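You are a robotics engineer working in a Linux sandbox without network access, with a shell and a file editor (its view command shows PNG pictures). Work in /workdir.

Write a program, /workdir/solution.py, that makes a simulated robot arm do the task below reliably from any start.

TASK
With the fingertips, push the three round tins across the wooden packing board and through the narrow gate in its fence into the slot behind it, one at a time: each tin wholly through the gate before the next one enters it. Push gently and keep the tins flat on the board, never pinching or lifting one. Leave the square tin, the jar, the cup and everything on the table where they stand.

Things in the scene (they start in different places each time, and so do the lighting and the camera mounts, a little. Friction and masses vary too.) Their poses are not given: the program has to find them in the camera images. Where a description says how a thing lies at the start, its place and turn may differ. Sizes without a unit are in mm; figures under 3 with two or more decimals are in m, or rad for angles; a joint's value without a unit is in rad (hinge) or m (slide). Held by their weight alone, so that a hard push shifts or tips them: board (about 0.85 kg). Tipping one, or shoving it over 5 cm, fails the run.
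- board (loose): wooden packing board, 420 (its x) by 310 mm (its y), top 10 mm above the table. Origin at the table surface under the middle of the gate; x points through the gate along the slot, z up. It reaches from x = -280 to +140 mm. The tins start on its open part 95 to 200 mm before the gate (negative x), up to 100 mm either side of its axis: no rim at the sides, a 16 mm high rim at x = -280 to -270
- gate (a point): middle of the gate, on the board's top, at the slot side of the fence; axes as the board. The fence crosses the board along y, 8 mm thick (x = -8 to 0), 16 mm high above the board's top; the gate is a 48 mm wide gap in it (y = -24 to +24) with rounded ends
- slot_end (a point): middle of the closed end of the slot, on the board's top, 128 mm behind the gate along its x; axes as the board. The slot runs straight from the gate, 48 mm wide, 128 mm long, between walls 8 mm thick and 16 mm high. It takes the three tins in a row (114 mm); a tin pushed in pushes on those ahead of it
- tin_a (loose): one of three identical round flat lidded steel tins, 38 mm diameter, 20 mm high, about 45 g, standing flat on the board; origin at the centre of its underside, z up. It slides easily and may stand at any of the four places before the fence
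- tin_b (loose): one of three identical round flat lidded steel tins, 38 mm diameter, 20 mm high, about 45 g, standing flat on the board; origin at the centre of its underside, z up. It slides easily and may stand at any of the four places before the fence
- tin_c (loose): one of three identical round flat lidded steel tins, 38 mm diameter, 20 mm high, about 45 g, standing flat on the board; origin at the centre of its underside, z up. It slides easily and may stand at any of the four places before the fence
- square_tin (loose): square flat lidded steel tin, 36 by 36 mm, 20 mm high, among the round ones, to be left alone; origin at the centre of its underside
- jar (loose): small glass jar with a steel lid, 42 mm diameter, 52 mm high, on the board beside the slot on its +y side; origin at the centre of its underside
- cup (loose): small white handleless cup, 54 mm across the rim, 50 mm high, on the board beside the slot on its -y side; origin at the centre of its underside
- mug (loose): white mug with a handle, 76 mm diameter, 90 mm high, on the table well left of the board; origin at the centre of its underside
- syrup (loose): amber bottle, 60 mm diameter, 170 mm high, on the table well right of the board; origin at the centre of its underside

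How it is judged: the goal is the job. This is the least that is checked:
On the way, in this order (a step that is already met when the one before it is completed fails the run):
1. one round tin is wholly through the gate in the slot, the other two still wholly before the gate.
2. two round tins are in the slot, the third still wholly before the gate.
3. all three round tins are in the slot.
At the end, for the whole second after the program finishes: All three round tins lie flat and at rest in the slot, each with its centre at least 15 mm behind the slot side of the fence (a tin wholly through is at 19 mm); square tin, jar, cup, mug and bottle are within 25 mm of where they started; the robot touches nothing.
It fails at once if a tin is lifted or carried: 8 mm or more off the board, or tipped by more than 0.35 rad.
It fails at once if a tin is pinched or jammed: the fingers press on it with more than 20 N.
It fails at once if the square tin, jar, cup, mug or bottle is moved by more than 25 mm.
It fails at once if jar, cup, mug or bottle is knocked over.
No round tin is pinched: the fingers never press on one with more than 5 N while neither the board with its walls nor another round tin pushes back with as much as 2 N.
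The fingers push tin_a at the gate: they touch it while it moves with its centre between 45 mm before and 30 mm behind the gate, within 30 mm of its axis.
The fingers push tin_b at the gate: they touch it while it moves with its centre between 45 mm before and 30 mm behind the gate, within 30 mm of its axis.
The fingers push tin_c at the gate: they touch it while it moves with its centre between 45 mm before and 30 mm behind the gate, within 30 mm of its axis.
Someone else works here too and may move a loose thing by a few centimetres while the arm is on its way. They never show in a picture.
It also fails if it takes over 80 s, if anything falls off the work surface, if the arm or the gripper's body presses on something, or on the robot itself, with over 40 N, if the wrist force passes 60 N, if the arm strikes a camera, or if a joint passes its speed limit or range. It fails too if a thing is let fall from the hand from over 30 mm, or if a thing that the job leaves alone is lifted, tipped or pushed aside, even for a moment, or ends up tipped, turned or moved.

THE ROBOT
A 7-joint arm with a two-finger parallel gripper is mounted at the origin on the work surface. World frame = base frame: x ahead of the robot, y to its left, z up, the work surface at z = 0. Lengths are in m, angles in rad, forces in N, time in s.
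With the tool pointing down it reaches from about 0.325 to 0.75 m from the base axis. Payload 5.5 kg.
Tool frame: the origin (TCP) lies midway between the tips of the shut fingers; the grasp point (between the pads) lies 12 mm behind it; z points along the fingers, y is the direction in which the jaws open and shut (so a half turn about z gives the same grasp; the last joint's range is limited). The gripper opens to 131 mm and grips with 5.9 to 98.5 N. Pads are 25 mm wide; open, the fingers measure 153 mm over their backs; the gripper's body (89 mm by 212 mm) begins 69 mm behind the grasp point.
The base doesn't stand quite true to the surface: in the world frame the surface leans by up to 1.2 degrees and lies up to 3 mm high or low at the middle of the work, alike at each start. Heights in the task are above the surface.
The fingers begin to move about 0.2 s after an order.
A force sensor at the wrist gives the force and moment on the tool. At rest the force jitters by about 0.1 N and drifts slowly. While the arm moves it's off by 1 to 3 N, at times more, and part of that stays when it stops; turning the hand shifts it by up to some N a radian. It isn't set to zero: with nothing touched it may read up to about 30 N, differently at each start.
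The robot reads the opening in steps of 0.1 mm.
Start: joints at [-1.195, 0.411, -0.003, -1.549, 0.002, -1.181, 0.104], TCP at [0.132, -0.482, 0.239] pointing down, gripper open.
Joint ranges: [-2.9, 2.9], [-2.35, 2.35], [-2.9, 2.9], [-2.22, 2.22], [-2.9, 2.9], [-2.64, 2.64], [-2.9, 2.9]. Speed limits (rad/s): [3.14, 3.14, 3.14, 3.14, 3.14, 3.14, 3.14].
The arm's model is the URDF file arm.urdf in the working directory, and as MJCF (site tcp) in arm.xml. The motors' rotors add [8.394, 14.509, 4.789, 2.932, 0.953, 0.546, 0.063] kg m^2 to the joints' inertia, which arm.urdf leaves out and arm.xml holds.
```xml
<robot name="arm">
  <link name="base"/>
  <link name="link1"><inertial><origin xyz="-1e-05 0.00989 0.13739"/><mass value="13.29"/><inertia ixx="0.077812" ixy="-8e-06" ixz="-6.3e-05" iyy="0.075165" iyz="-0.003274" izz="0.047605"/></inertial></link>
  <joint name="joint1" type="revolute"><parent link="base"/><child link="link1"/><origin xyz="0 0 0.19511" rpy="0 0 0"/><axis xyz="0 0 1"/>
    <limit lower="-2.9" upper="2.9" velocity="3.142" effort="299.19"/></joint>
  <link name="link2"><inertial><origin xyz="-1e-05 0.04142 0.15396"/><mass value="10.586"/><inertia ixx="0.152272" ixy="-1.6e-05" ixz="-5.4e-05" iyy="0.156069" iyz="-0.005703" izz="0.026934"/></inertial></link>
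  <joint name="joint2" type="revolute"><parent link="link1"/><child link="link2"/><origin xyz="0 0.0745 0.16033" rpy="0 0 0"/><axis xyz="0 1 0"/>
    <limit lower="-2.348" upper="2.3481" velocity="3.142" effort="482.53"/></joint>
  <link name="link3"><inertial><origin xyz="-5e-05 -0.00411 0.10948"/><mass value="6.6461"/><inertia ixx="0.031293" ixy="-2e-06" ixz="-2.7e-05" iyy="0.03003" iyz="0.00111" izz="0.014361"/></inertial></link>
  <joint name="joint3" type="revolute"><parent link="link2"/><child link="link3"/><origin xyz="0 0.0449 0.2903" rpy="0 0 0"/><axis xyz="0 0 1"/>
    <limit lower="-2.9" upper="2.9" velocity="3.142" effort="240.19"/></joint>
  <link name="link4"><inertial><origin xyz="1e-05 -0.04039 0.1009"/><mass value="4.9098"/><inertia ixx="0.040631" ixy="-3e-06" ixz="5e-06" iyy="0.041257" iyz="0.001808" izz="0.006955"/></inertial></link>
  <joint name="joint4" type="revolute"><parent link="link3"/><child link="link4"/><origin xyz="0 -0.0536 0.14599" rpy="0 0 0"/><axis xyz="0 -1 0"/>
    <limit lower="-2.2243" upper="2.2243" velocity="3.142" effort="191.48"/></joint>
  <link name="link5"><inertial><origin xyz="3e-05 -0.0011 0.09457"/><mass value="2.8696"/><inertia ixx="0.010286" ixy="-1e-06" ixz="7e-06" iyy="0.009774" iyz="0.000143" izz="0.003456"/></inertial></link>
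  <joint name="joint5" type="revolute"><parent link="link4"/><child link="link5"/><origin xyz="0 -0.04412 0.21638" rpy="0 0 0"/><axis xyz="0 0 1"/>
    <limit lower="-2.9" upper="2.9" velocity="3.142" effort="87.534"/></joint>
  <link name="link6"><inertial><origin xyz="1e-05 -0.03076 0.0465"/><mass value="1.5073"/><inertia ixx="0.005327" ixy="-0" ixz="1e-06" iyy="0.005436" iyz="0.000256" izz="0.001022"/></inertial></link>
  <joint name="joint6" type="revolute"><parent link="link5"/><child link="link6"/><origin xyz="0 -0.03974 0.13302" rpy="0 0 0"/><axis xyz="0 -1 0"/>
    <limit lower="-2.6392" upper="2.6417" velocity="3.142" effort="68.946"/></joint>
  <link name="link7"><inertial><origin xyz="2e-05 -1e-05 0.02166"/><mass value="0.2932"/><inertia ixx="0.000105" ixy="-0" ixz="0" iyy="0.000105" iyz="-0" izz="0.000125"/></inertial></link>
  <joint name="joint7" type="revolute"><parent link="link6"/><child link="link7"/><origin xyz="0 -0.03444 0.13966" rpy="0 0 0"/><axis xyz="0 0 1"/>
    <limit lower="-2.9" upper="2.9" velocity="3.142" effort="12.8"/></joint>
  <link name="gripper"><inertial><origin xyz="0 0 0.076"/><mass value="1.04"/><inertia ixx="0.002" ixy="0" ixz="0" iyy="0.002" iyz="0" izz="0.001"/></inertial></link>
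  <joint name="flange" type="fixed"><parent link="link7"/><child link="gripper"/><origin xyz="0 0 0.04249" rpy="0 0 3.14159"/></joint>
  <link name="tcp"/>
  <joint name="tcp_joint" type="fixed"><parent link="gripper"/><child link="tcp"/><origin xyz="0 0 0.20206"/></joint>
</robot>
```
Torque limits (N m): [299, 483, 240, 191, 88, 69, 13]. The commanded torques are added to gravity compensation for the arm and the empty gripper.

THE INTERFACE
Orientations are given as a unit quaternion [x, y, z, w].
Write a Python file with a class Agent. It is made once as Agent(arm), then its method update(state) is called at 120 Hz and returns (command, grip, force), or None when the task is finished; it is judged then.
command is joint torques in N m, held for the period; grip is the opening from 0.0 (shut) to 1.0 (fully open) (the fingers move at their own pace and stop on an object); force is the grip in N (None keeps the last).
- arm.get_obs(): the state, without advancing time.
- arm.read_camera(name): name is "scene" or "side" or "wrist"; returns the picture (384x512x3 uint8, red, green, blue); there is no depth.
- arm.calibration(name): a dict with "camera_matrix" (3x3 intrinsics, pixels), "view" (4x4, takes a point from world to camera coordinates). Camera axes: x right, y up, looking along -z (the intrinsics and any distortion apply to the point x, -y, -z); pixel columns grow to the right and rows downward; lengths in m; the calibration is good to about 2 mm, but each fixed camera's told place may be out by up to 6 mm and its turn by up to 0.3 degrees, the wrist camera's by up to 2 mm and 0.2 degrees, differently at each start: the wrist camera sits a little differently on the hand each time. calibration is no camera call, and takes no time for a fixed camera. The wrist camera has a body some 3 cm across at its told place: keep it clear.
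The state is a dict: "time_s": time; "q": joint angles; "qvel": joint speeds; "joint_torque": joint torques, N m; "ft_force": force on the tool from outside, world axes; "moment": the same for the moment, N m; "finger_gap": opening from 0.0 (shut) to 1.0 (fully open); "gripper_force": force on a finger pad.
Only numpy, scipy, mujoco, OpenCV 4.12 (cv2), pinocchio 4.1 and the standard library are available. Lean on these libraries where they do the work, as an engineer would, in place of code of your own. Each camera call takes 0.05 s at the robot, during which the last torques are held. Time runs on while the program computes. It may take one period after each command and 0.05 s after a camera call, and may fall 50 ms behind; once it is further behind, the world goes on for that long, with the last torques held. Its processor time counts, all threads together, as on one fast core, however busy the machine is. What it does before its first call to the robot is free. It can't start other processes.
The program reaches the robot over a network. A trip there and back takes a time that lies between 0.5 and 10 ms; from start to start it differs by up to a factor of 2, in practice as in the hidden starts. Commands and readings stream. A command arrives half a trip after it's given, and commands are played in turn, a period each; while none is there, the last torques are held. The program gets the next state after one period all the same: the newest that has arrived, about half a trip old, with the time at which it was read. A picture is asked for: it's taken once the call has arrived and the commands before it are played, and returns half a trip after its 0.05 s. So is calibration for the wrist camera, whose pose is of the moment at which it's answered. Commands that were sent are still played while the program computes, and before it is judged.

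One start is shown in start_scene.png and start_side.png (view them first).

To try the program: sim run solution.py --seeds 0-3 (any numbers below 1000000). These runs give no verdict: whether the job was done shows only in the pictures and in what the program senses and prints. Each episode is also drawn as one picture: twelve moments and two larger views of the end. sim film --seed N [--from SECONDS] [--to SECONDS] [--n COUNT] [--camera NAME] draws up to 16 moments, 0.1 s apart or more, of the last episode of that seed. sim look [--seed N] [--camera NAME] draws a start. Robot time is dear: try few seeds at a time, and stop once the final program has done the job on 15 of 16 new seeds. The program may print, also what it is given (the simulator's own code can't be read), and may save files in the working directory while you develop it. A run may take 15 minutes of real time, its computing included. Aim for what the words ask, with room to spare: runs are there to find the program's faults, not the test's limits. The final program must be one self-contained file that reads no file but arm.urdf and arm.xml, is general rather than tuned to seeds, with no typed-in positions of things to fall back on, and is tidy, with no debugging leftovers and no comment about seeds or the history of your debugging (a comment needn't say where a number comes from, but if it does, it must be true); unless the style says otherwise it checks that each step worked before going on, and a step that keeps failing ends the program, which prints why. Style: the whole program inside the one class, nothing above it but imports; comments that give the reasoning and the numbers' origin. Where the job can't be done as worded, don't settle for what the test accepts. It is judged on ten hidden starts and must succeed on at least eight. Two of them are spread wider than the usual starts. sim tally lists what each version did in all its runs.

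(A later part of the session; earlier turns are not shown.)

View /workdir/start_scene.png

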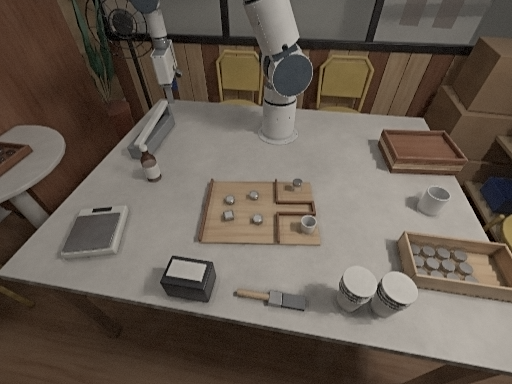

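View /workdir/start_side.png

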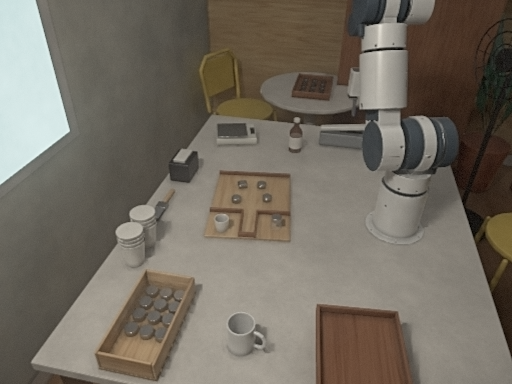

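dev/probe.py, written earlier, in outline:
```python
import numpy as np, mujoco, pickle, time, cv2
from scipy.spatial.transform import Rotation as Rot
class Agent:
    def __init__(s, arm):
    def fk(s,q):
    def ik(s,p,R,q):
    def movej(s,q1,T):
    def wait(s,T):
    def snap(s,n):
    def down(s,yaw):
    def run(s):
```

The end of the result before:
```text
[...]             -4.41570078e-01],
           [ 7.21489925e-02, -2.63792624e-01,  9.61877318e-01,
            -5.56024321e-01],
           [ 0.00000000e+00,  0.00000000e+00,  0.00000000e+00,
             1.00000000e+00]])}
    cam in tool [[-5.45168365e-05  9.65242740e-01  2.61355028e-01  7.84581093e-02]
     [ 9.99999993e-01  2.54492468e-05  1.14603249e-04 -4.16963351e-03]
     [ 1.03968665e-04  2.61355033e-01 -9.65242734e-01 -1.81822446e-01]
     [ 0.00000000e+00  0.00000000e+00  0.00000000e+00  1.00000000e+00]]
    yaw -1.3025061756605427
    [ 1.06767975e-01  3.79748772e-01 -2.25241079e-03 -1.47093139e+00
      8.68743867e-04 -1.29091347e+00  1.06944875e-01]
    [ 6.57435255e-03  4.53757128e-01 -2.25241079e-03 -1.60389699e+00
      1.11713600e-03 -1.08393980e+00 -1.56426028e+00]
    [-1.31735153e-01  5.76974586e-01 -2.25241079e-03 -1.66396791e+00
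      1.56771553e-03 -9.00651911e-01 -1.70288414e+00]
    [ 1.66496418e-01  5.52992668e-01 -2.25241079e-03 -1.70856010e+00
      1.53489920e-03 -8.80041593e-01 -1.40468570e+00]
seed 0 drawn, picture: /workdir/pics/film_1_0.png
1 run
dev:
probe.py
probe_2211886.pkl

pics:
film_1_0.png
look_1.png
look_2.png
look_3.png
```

```bash
cd /workdir; cat > dev/an.py <<'E'
import pickle,glob,numpy as np,cv2
pics,log=pickle.load(open(sorted(glob.glob('dev/probe_*.pkl'))[-1],'rb'))
L=np.array(log)
cv2.imwrite('dev/w.png',np.vstack([np.hstack([pics[i]['im'],pics[i+1]['im']]) for i in (3,5,7)])[...,::-1])
np.set_printoptions(precision=2,suppress=True,linewidth=200)
for r in L[::25]: print('%.2f'%r[0],(r[15:22]-r[1:8])*1e3,r[22:29],r[29:36]-r[36:43],r[43:46])
print(np.unique(np.round(np.diff(L[:,0]),4),return_counts=True))
print(L[-50:,1:8].std(0)*1e3,L[-50:,8:15].std(0)*1e3)
E
python dev/an.py; python -c "import matplotlib"
```

View /workdir/dev/w.png

View /workdir/pics/film_1_0.png

```text
0.00 [0. 0. 0. 0. 0. 0. 0.] [0. 0. 0. 0. 0. 0. 0.] [ 1.18  0.78  0.62 -0.03 -0.01 -0.09 -0.  ] [  6.56  12.59 -21.08]
0.36 [ 0.01 -0.05 -0.    0.03 -0.   -0.    0.  ] [0. 0. 0. 0. 0. 0. 0.] [ 0.2  -0.47  0.28  0.09 -0.01  0.02  0.  ] [  6.55  12.11 -21.06]
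0.57 [ 3.36 -3.13  0.84  4.49  0.31 -6.88  9.55] [ 0.2  -0.08 -0.    0.16  0.   -0.24  0.2 ] [ 18.29 -37.79   3.02  11.77   0.17  -2.65   0.62] [  4.03  12.83 -24.71]
0.78 [ 0.48 -1.47 -0.1   3.31  0.9  -7.83 25.5 ] [ 0.45 -0.17 -0.    0.36  0.   -0.53  0.45] [ 11.54 -29.75   1.16  10.     0.54  -2.8    0.9 ] [  5.1   12.87 -19.82]
0.98 [ 0.68 -0.46 -0.28  0.53  1.42 -0.44  5.  ] [ 0.06 -0.02 -0.    0.05  0.   -0.07  0.06] [ 13.08 -29.02  -0.43   8.94   1.01  -2.22   0.7 ] [  7.2   13.07 -20.6 ]
1.19 [-0.07  0.18  0.37 -0.75  1.63  1.88 -4.86] [ 0.08  0.   -0.   -0.   -0.    0.   -0.01] [  9.62 -24.87   1.63   8.02   1.61  -1.91   0.62] [  6.05  12.42 -21.12]
1.40 [ -0.2    0.81   0.59  -1.99   1.58   4.39 -10.6 ] [ 0.37  0.01 -0.   -0.01 -0.    0.02 -0.05] [ 13.11 -16.64   3.83   3.81   2.28  -0.62   0.3 ] [  5.36  13.71 -21.82]
1.61 [  0.31   2.49   0.53  -5.33   1.24  10.61 -24.96] [ 0.71  0.01 -0.   -0.02 -0.    0.04 -0.09] [15.27  8.7   5.75 -5.9   2.95  2.22 -0.42] [  5.39  13.75 -20.21]
1.82 [  0.5    4.57   0.37  -5.46   0.69   8.29 -30.41] [ 0.97  0.02 -0.   -0.03 -0.    0.05 -0.12] [16.45 34.29  7.88 -9.23  3.33  2.21 -0.79] [  5.07  12.37 -22.28]
2.02 [ 0.36  1.45  0.01 -0.95 -0.1   1.3  -8.28] [ 1.08  0.02 -0.   -0.03 -0.    0.06 -0.14] [17.9  27.67  7.63 -8.16  2.93  2.13 -0.71] [  7.08  12.35 -22.23]
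2.23 [ 0.1   0.23 -0.23  0.   -0.84 -0.07  0.77] [ 1.    0.02 -0.   -0.03 -0.    0.06 -0.13] [17.76 28.09  6.33 -8.69  2.58  2.17 -0.71] [  5.25  13.22 -20.49]
2.44 [-0.08 -0.07 -0.41  0.06 -1.49 -0.03  1.4 ] [ 0.76  0.01 -0.   -0.02 -0.    0.04 -0.1 ] [16.01 25.91  5.03 -8.42  1.87  2.25 -0.7 ] [  4.89  14.07 -22.78]
2.65 [-0.23 -0.01 -0.45  0.06 -1.91 -0.07  0.82] [ 0.43  0.01 -0.   -0.01 -0.    0.02 -0.05] [13.93 28.24  3.62 -8.5   1.17  2.15 -0.69] [  4.7   12.51 -21.27]
2.86 [-0.31  0.   -0.32 -0.   -2.04 -0.05  0.7 ] [ 0.12  0.   -0.   -0.   -0.    0.01 -0.02] [11.97 27.8   2.89 -8.47  0.51  2.16 -0.67] [  3.95  11.88 -21.06]
3.07 [-0.15 -0.02  0.08 -0.   -1.89 -0.11  0.58] [ 0.  0. -0. -0. -0.  0. -0.] [12.45 28.1   3.48 -8.85 -0.06  2.14 -0.66] [  4.25  11.48 -21.34]
3.27 [-0.42 -0.02  0.05 -0.   -1.9  -0.11  0.59] [ 0.  0. -0. -0. -0.  0. -0.] [ 9.92 29.1   3.84 -8.18 -0.64  2.13 -0.65] [  4.3   11.51 -21.49]
3.48 [-0.44 -0.02  0.04 -0.01 -1.91 -0.11  0.59] [ 0.  0. -0. -0. -0.  0. -0.] [ 9.25 26.66  3.09 -7.99 -1.32  2.08 -0.64] [  4.2   11.41 -21.22]
3.75 [-0.46  0.01  0.04 -0.05 -1.91 -0.05  0.1 ] [-0.    0.    0.   -0.    0.    0.   -0.03] [ 6.32 27.17  2.95 -8.72 -1.9   2.1  -0.7 ] [  4.31  11.46 -21.52]
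3.96 [-3.58 -0.15 -0.02 -0.16 -1.92  0.43 -5.09] [-0.03  0.03  0.   -0.05  0.    0.07 -0.57] [-14.63  28.25   0.8   -8.5   -2.95   2.21  -0.87] [  3.72  12.05 -21.08]
4.17 [ -2.27  -0.08  -0.02  -0.15  -1.86   0.4  -11.48] [-0.08  0.06  0.   -0.11  0.    0.17 -1.34] [-11.67  27.79   0.17  -8.95  -3.47   2.35  -1.16] [  3.59   9.77 -21.  ]
4.38 [ -0.31   0.07  -0.05  -0.22  -1.8    0.44 -12.35] [-0.11  0.08  0.   -0.15  0.    0.23 -1.86] [-11.13  30.37  -0.14  -9.68  -4.     2.38  -1.37] [  2.73  11.84 -20.91]
4.58 [ 0.09  0.12 -0.08 -0.11 -1.45  0.32 -6.41] [-0.11  0.08  0.   -0.15  0.    0.24 -1.92] [-10.86  28.97   1.07  -9.    -3.95   2.48  -1.39] [  4.5    9.32 -21.55]
4.79 [ 0.08  0.02 -0.09  0.06  0.61  0.08  2.57] [-0.09  0.07  0.   -0.12  0.    0.18 -1.47] [-10.49  27.03  -0.3   -8.74  -3.71   2.36  -1.22] [  4.13   8.56 -21.81]
5.00 [ 0.03  0.03 -0.1   0.13  0.7  -0.31 10.43] [-0.04  0.03  0.   -0.06  0.    0.09 -0.73] [-11.29  27.9   -0.11  -8.85  -3.5    2.24  -0.94] [  5.48   7.98 -21.28]
5.21 [ 0.01 -0.07 -0.13  0.26  0.71 -0.37 13.2 ] [-0.01  0.    0.   -0.01  0.    0.01 -0.09] [-11.68  26.74  -0.54  -8.37  -3.32   2.2   -0.68] [  4.87   8.02 -21.3 ]
5.42 [ 0.12  0.   -0.15  0.23  0.71 -0.35 12.38] [-0.  0.  0. -0.  0.  0. -0.] [-11.37  28.91  -0.81  -8.45  -3.11   2.11  -0.46] [  4.97   8.53 -21.12]
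5.62 [ 0.11  0.01 -0.15  0.23  0.71 -0.35 12.39] [-0.  0.  0. -0.  0.  0. -0.] [-10.52  26.03  -0.8   -7.76  -2.84   2.1   -0.21] [  4.92   8.68 -20.87]
5.88 [ 0.11  0.01 -0.15  0.23  0.71 -0.36 12.38] [-0.  0.  0. -0.  0.  0. -0.] [-9.69 27.82 -1.23 -7.57 -2.67  1.95  0.03] [  4.99   8.43 -20.94]
6.09 [-0.43  0.23 -0.35 -0.61  0.68  0.79  9.24] [-0.06  0.05  0.   -0.03  0.    0.08 -0.06] [-11.34  30.15  -1.43  -9.17  -2.31   2.26   0.07] [  5.44   9.57 -20.72]
6.30 [  0.07   0.03  -0.35  -0.22   0.81   1.07 -19.9 ] [-0.21  0.19  0.   -0.09  0.    0.28 -0.22] [-11.75  29.96  -2.26  -8.98  -2.05   2.39  -0.82] [  3.83   7.92 -20.5 ]
6.51 [  0.05   0.07  -0.34  -0.07   1.06   0.93 -20.79] [-0.25  0.22  0.   -0.11  0.    0.33 -0.25] [-13.79  31.2   -2.99  -9.07  -1.73   2.47  -0.8 ] [  3.06   7.85 -21.73]
6.72 [ 0.    0.01 -0.3   0.08  1.27  0.04 -3.38] [-0.13  0.12  0.   -0.06  0.    0.18 -0.13] [-13.35  28.83  -3.6   -8.19  -1.37   2.39  -0.72] [  5.53   7.49 -21.04]
6.92 [-0.15  0.03 -0.43  0.18  1.3  -0.7   3.24] [-0.  0.  0. -0.  0.  0. -0.] [-11.75  28.93  -3.68  -8.13  -0.9    2.17  -0.66] [  4.92   8.92 -21.21]
7.13 [ 0.31 -0.27 -0.46  0.26  1.3  -0.69  3.4 ] [-0.  0.  0. -0.  0.  0. -0.] [-11.49  26.4   -5.06  -8.37  -0.51   2.01  -0.61] [  4.78   8.81 -20.98]
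7.34 [ 0.27 -0.26 -0.48  0.27  1.29 -0.68  3.4 ] [-0.  0.  0. -0.  0.  0. -0.] [-10.25  26.74  -6.47  -8.03  -0.16   1.95  -0.54] [  5.08   8.67 -21.12]
7.60 [ 0.27 -0.26 -0.48  0.27  1.29 -0.68  3.39] [-0.  0.  0. -0.  0.  0. -0.] [-8.54 22.4  -6.15 -7.61  0.15  1.74 -0.47] [  5.01   8.7  -21.01]
7.81 [ 5.19 -1.9   0.27 -0.92  1.54  0.65 22.61] [ 0.24 -0.02 -0.   -0.04 -0.    0.02  0.24] [16.33 -3.27 -3.09 -8.08  0.98  2.34  0.56] [  5.56   7.37 -21.5 ]
8.02 [ 1.26 -5.74 -0.35 -1.3   1.35  0.91 37.8 ] [ 0.53 -0.04 -0.   -0.08 -0.    0.04  0.53] [ 13.4  -32.66  -5.96  -8.34   1.17   2.19   0.95] [  4.79   6.96 -21.86]
8.22 [ 0.12 -1.67 -0.77 -0.25  1.19  0.2  11.22] [ 0.49 -0.04 -0.   -0.07 -0.    0.03  0.49] [ 13.59 -27.65  -6.84  -8.29   1.58   2.18   0.85] [  4.56   9.74 -20.13]
8.43 [ 0.23 -0.08 -0.92  0.18  1.11  0.   -3.65] [ 0.17 -0.01 -0.   -0.03 -0.    0.01  0.17] [ 12.59 -26.86  -8.95  -8.41   1.92   2.14   0.73] [  4.2    8.76 -21.06]
8.64 [ 0.42 -0.01 -0.34  0.26  1.3  -0.05 -6.66] [ 0. -0. -0. -0. -0.  0.  0.] [ 12.19 -27.64  -9.54  -8.51   2.13   2.14   0.63] [  4.93   8.   -21.36]
8.85 [-0.4   0.06 -0.41  0.24  1.28 -0.06 -6.65] [ 0. -0. -0. -0. -0.  0.  0.] [ 11.51 -27.88 -10.2   -7.98   2.54   2.1    0.5 ] [  5.17   8.51 -21.36]
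9.06 [-0.45  0.07 -0.44  0.24  1.27 -0.06 -6.65] [ 0. -0. -0. -0. -0.  0.  0.] [  8.12 -25.95 -11.54  -7.77   2.86   2.07   0.36] [  5.     8.58 -21.25]
9.38 [-0.45  0.07 -0.44  0.24  1.27 -0.06 -6.65] [ 0. -0. -0. -0. -0.  0.  0.] [  7.68 -28.39 -12.12  -7.68   3.29   2.02   0.24] [  5.19   8.55 -21.13]
9.63 [-1.06  0.26 -0.44  0.59  1.27 -0.22 -7.26] [-0.01  0.   -0.    0.01  0.   -0.   -0.01] [  0.39 -25.71 -13.58  -6.05   3.58   2.02   0.07] [  5.11   8.59 -21.27]
9.84 [ -3.81   1.84   0.22   3.47   1.24  -1.59 -12.24] [-0.04  0.01 -0.    0.02  0.   -0.01 -0.04] [-15.18  -4.39 -12.78   0.69   3.65   1.73  -0.26] [  5.19   8.85 -20.61]
10.05 [ -1.02   5.4    0.43   8.77   1.23  -4.79 -23.3 ] [-0.08  0.02 -0.    0.05  0.   -0.02 -0.08] [-10.63  34.05 -10.52   9.86   4.18   0.71  -0.79] [  4.37   9.57 -21.51]
10.26 [  0.02   2.66   0.37   3.71   0.1  -10.25 -10.96] [-0.11  0.03 -0.    0.07  0.   -0.03 -0.11] [-12.01  27.32 -10.73   7.82   3.66  -2.06  -0.72] [  4.05   8.83 -21.7 ]
10.47 [-0.    0.26  0.36  0.68 -0.75 -8.09 -1.16] [-0.14  0.04 -0.    0.08  0.   -0.04 -0.14] [-12.38  26.38 -10.38   8.61   3.59  -2.22  -0.71] [  5.77   9.36 -21.26]
10.68 [-0.03 -0.05  0.34 -0.06 -0.75 -1.32  0.52] [-0.15  0.05 -0.    0.09  0.   -0.04 -0.15] [-13.53  28.65  -9.99   8.4    3.41  -2.16  -0.73] [  5.26   8.33 -20.26]
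10.88 [ 0.02  0.02  0.35 -0.12 -0.73  0.2   0.31] [-0.14  0.04 -0.    0.08  0.   -0.04 -0.14] [-10.83  26.16  -9.43   8.68   3.25  -2.14  -0.72] [  5.02   8.45 -20.7 ]
11.09 [ 0.03 -0.01  0.35  0.02 -0.72  0.17  0.24] [-0.12  0.04 -0.    0.07  0.   -0.03 -0.12] [-12.02  29.97  -8.47   8.22   2.95  -2.17  -0.71] [  5.08   7.79 -21.44]
11.30 [ 0.   -0.1   0.34 -0.05 -0.71  0.03  0.45] [-0.09  0.03 -0.    0.05  0.   -0.02 -0.09] [-10.52  28.08  -7.82   8.14   2.86  -2.23  -0.7 ] [  4.51   8.07 -20.89]
11.51 [-0.08  0.02  0.33 -0.1  -0.7  -0.04  0.63] [-0.05  0.02 -0.    0.03  0.   -0.01 -0.05] [-12.96  28.19  -7.71   8.4    2.45  -2.15  -0.69] [  5.15   8.59 -21.87]
11.72 [ 0.   -0.04  0.32 -0.11 -0.71  0.08  0.64] [-0.02  0.01 -0.    0.01  0.   -0.   -0.02] [-11.68  28.42  -6.28   8.25   2.39  -2.11  -0.68] [  5.15   8.38 -21.1 ]
11.93 [ 0.05 -0.04  0.28 -0.12 -0.72  0.04  0.52] [-0.  0. -0.  0.  0. -0. -0.] [-10.86  28.19  -5.9    8.14   2.21  -2.14  -0.67] [  5.24   8.53 -21.09]
12.13 [ 0.1  -0.09  0.29 -0.11 -0.72  0.05  0.51] [-0.  0. -0.  0.  0. -0. -0.] [-11.55  27.85  -5.8    8.2    1.99  -2.14  -0.65] [  5.25   8.59 -21.5 ]
12.34 [ 0.09 -0.09  0.29 -0.11 -0.72  0.05  0.52] [-0.  0. -0.  0.  0. -0. -0.] [-9.89 27.99 -5.49  7.93  1.75 -2.16 -0.64] [  5.44   8.57 -21.42]
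(array([0.01, 0.01, 0.06, 0.06, 0.07]), array([955, 475,   4,   3,   2]))
[0.01 0.   0.01 0.   0.   0.   0.  ] [1.86 1.51 2.06 2.02 1.86 1.58 1.62]
Traceback (most recent call last):
  File "<string>", line 1, in <module>
    import matplotlib
ModuleNotFoundError: No module named 'matplotlib'
```

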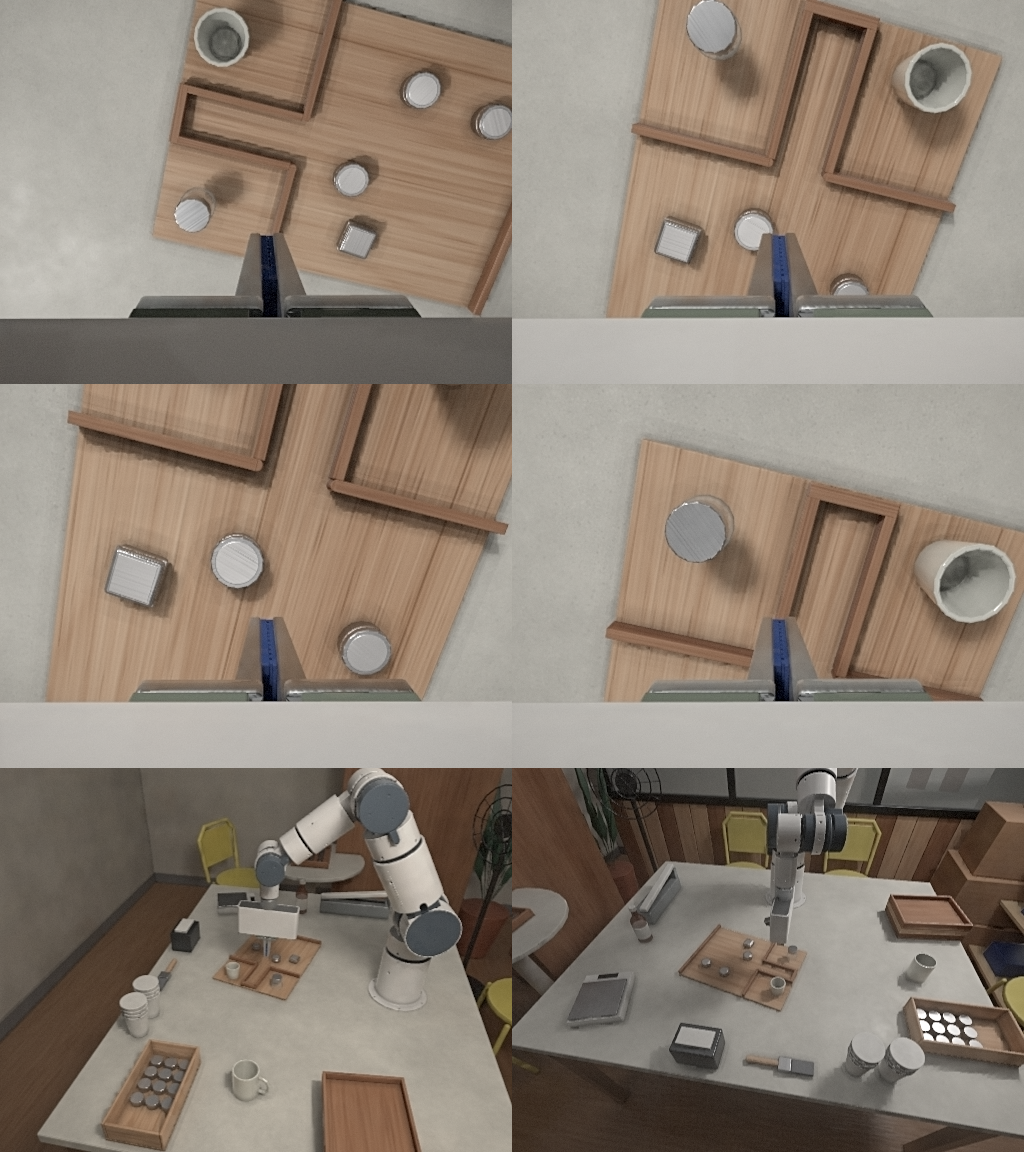

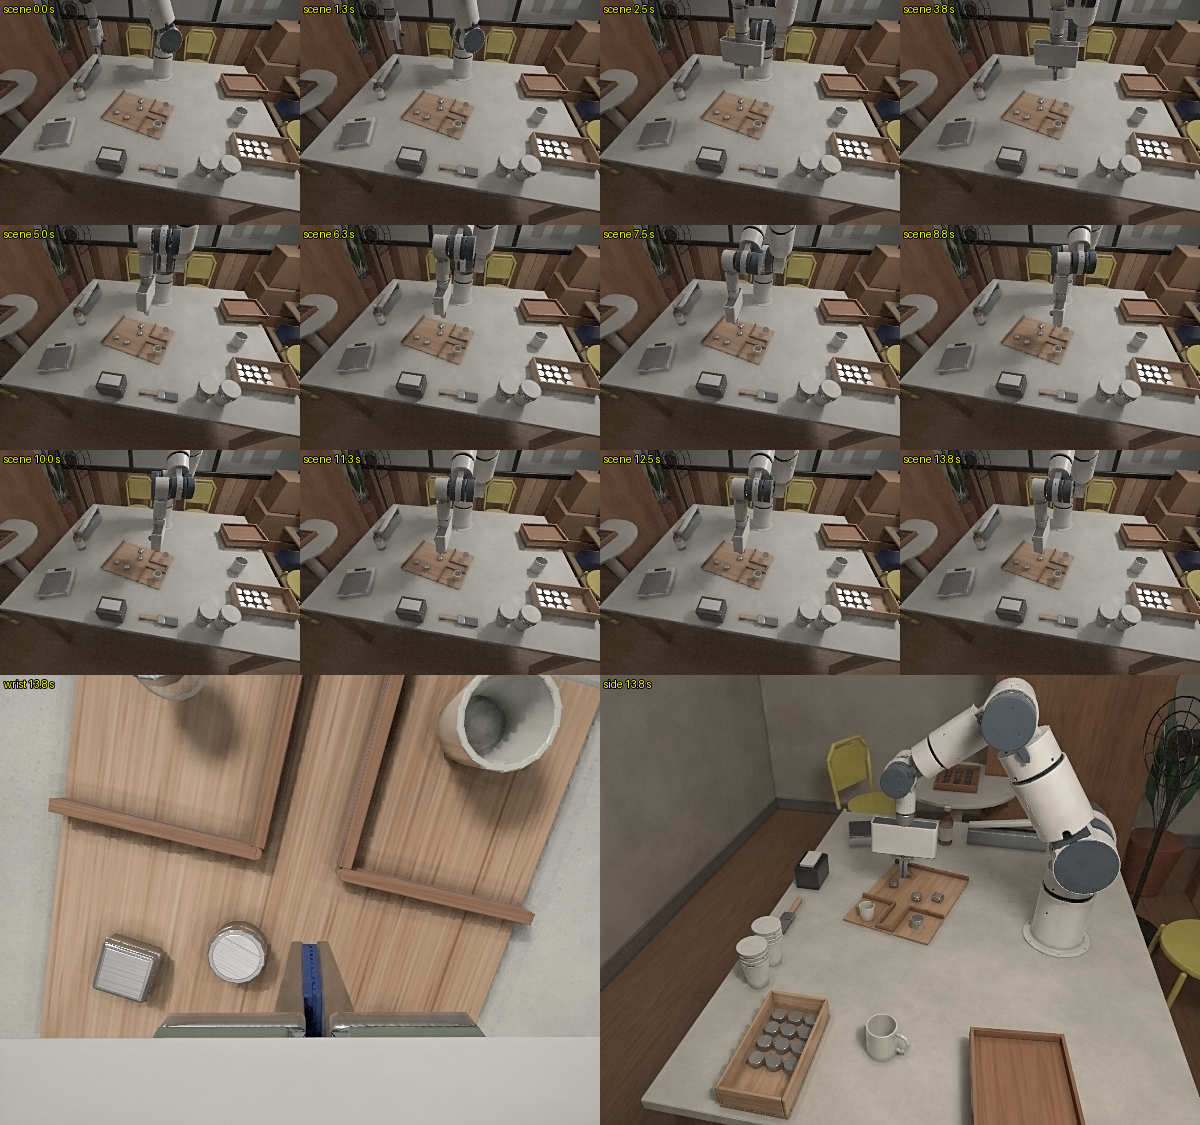

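```bash
cd /workdir; cat > dev/an2.py <<'E'
import pickle,glob,numpy as np,cv2
pics,log=pickle.load(open(sorted(glob.glob('dev/probe_*.pkl'))[-1],'rb'))
im=pics[5]['im']; f=im.astype(np.float32)+1
s=(f[...,0]-f[...,2])/f.sum(2); r=(f[...,0]-f[...,1])/f.sum(2)
g=lambda a,lo,hi:cv2.cvtColor(np.clip((a-lo)/(hi-lo)*255,0,255).astype(np.uint8),cv2.COLOR_GRAY2RGB)
o=np.vstack([np.hstack([im,g(s,0,.3)]),np.hstack([g(r,0,.2),g(f[...,1],0,200)])])
cv2.imwrite('dev/w.png',cv2.resize(o,None,fx=1.6,fy=1.6)[...,::-1])
cv2.imwrite('dev/w2.png',cv2.resize(im[60:330,90:400],None,fx=4,fy=4,interpolation=cv2.INTER_CUBIC)[...,::-1])
for p in [(100,150),(150,55),(400,120),(20,200),(237,177),(135,190),(275,60)]: print(p,im[p[1]-2:p[1]+3,p[0]-2:p[0]+3].mean((0,1)))
E
python dev/an2.py
```

View /workdir/dev/w.png

View /workdir/dev/w2.png

```text
(100, 150) [174.56 147.92 123.6 ]
(150, 55) [142.64 109.84  88.84]
(400, 120) [134.   100.76  79.56]
(20, 200) [177.16 174.32 166.4 ]
(237, 177) [193.52 190.92 188.48]
(135, 190) [183.6  181.16 178.64]
(275, 60) [76.   61.64 49.64]
```

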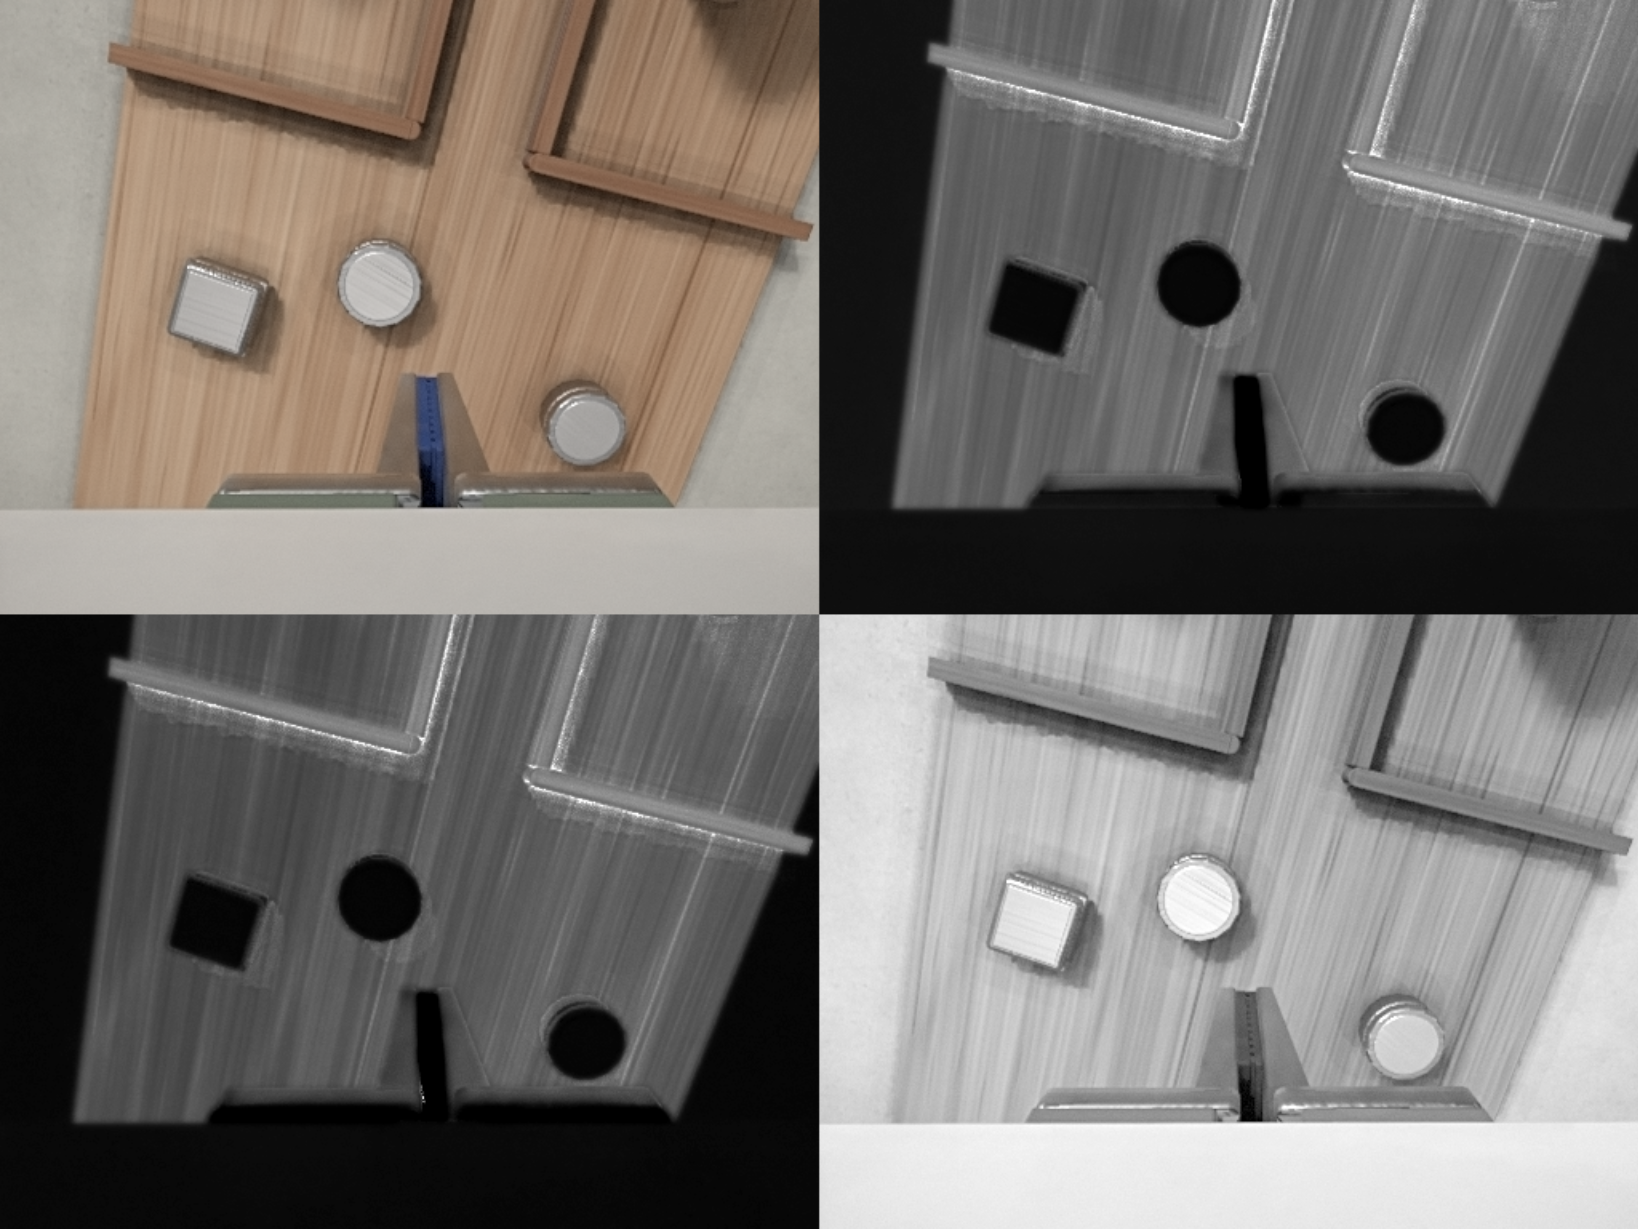

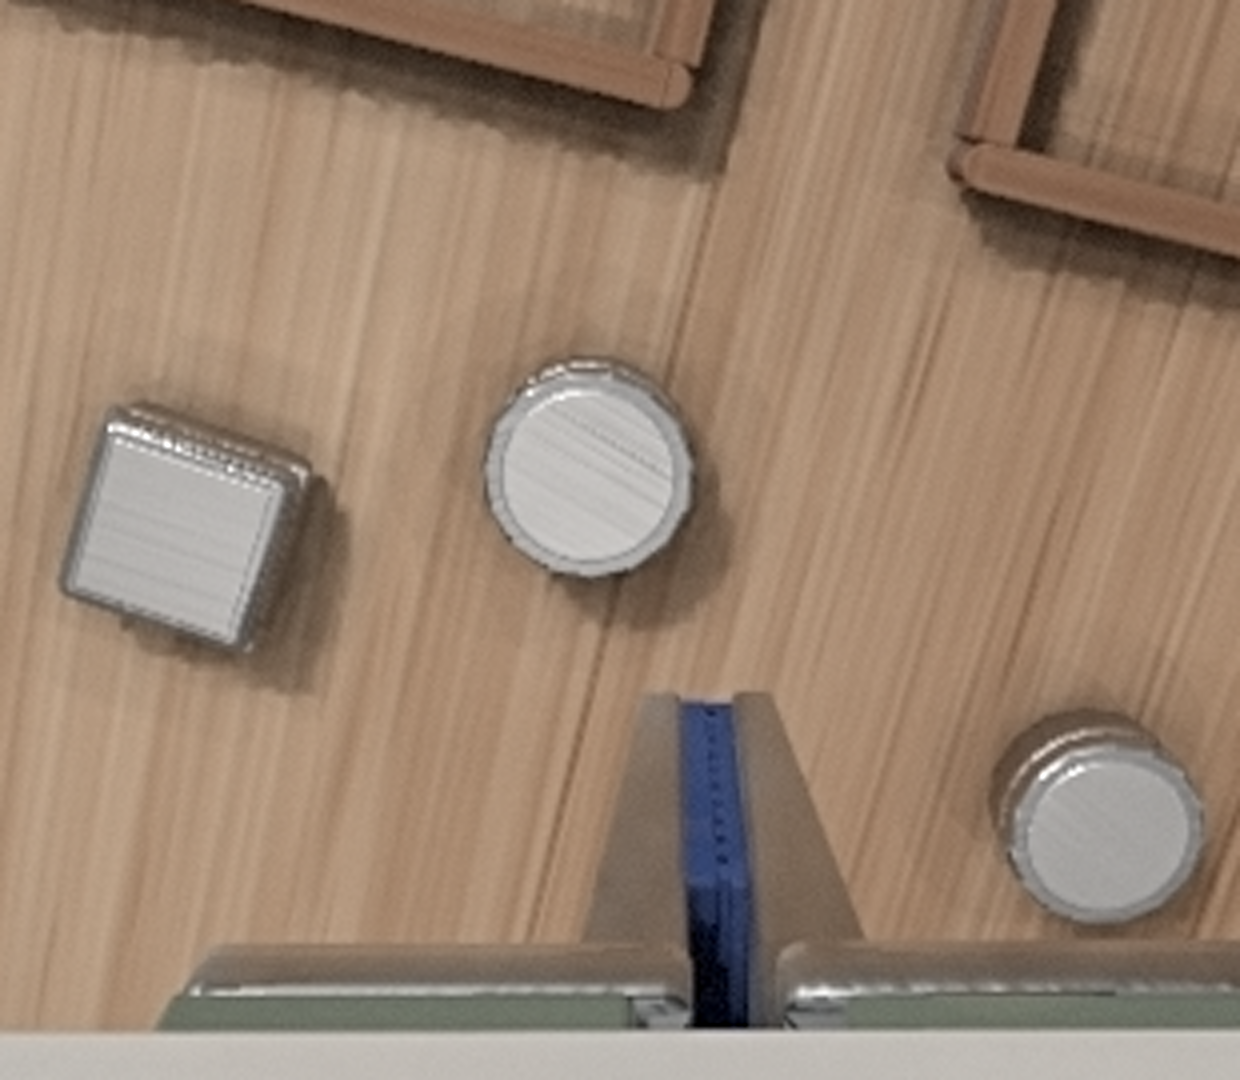

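```bash
cd /workdir; for s in $(seq 4 33); do sim look --seed $s --camera side >/dev/null; done; python - <<'E'
import cv2,numpy as np
t=[]
for s in range(4,34):
    im=cv2.imread(f'pics/look_{s}.png')[130:280,160:330]; im=cv2.resize(im,None,fx=1.9,fy=2.1,interpolation=cv2.INTER_CUBIC); cv2.putText(im,str(s),(5,20),0,.7,(0,0,255),2); t.append(im)
cv2.imwrite('dev/w.png',np.vstack([np.hstack(t[i:i+6]) for i in range(0,30,6)]))
E
```

View /workdir/dev/w.png

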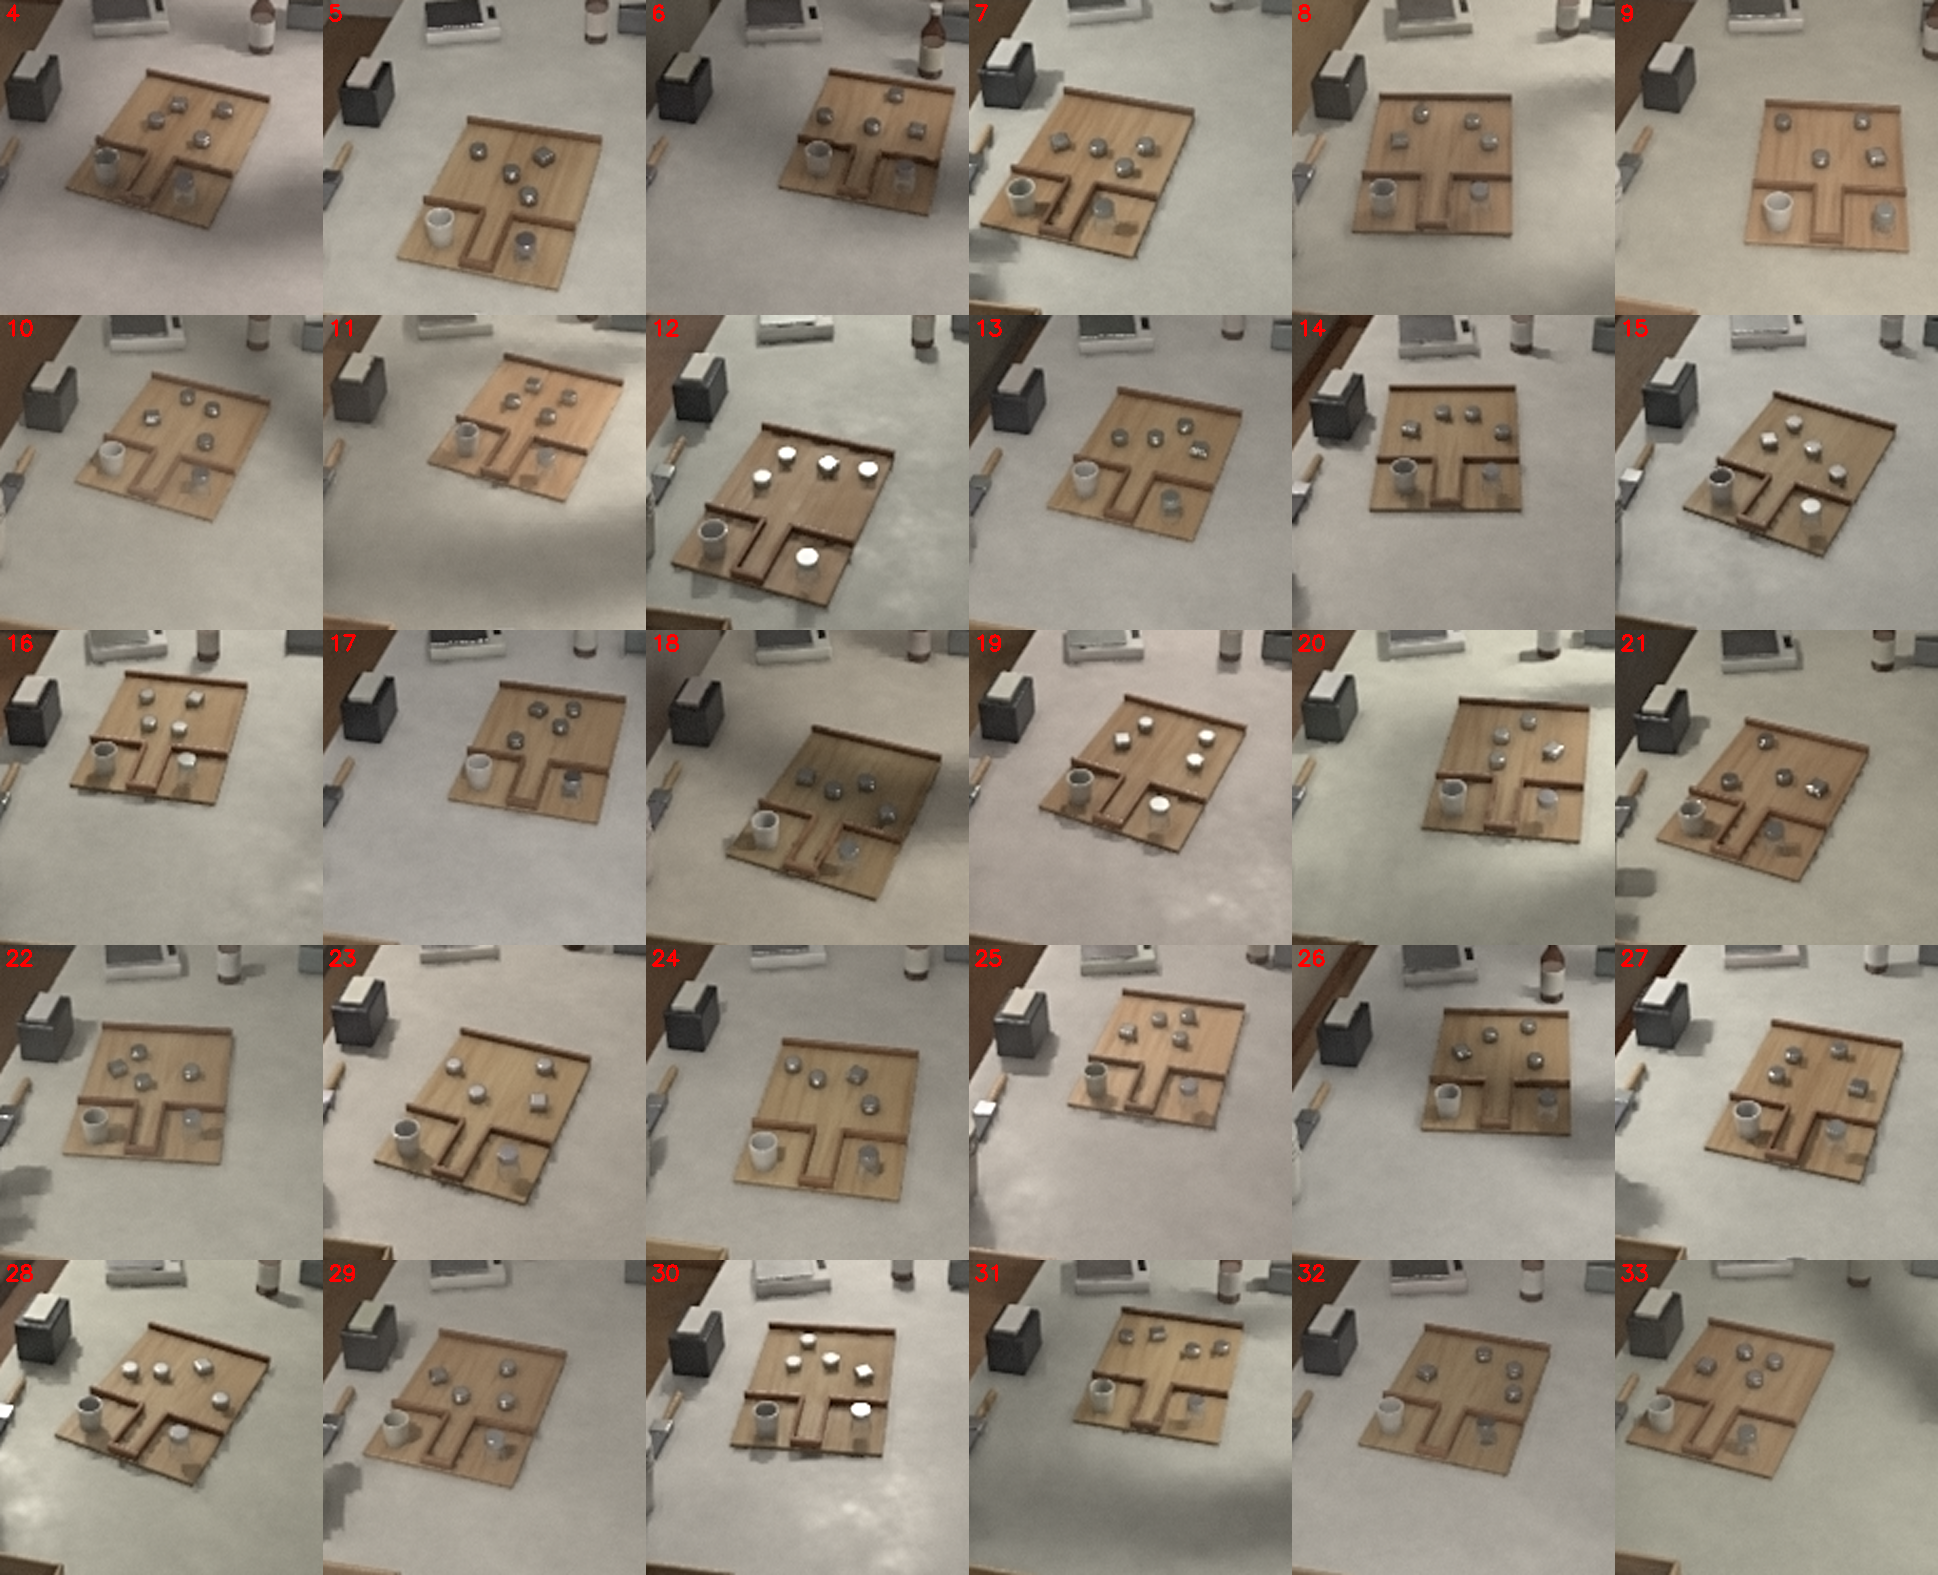

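```bash
cd /workdir; cat > dev/an3.py <<'E'
import pickle,glob,numpy as np,cv2,sys
sys.path.insert(0,'dev'); from probe import *
np.set_printoptions(precision=2,suppress=True,linewidth=200)
a=Agent(None)
for P in [(.55,-.15,.017),(.42,-.15,.017),(.68,-.1,.017),(.35,0,.017)]:
  for q3 in [0,-.5,-.9,.5]:
    q=np.array([0,.6,q3,-1.6,0,-.9,-1.5]); print(P,q3,a.ik(np.array(P),a.down(np.pi/2),q))
pics,log=pickle.load(open(sorted(glob.glob('dev/probe_*.pkl'))[-1],'rb'))
L=np.array(log)
for j in range(7):
    v=L[:,8+j]; m=abs(v)>.03
    if m.sum()>20:
        A=np.c_[np.sign(v[m]),v[m],np.ones(m.sum())]; print(j,m.sum(),np.linalg.lstsq(A,(L[:,29+j]-L[:,36+j])[m],rcond=None)[0])
cv2.imwrite('dev/w.png',np.hstack([cv2.resize(pics[0]['im'][150:350,60:260],None,fx=4,fy=4),cv2.resize(pics[1]['im'][60:260,130:330],None,fx=4,fy=4)])[...,::-1])
E
python dev/an3.py
```

View /workdir/dev/w.png

```text
(0.55, -0.15, 0.017) 0 [-0.17  0.83  0.   -1.53 -0.   -0.78 -1.74]
(0.55, -0.15, 0.017) -0.5 [ 0.07  1.05 -0.5  -1.31  0.55 -0.92 -2.12]
(0.55, -0.15, 0.017) -0.9 [ 0.17  1.27 -0.9  -1.19  0.99 -1.11 -2.35]
(0.55, -0.15, 0.017) 0.5 [-0.52  0.72  0.5  -1.78 -0.47 -0.77 -1.35]
(0.42, -0.15, 0.017) 0 [-0.23  0.65  0.   -1.95 -0.   -0.53 -1.8 ]
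(0.42, -0.15, 0.017) -0.5 [ 0.08  0.89 -0.5  -1.71  0.61 -0.7  -2.32]
(0.42, -0.15, 0.017) -0.9 [ 0.22  1.15 -0.9  -1.59  1.07 -0.96 -2.64]
(0.42, -0.15, 0.017) 0.5 [-0.62  0.54  0.5  -2.2  -0.53 -0.51 -1.29]
(0.68, -0.1, 0.017) 0 [-0.07  1.06  0.   -1.02 -0.   -1.07 -1.64]
(0.68, -0.1, 0.017) -0.5 [ 0.08  1.25 -0.5  -0.81  0.52 -1.17 -1.87]
(0.68, -0.1, 0.017) -0.9 [ 0.12  1.41 -0.9  -0.71  0.94 -1.28 -2.01]
(0.68, -0.1, 0.017) 0.5 [-0.34  0.94  0.5  -1.27 -0.46 -1.05 -1.35]
(0.35, 0, 0.017) 0 [ 0.15  0.54 -0.   -2.25  0.   -0.35 -1.42]
(0.35, 0, 0.017) -0.5 [ 0.48  0.78 -0.5  -1.99  0.7  -0.55 -2.09]
(0.35, 0, 0.017) -0.9 [ 0.63  1.07 -0.9  -1.87  1.16 -0.85 -2.47]
(0.35, 0, 0.017) 0.5 [-0.29  0.43  0.5  -2.52 -0.7  -0.31 -0.73]
0 830 [11.78  4.05  0.4 ]
1 475 [28.07 14.65 -0.46]
3 605 [8.35 5.   0.04]
5 569 [ 2.15  1.12 -0.02]
6 720 [0.68 0.37 0.01]
```

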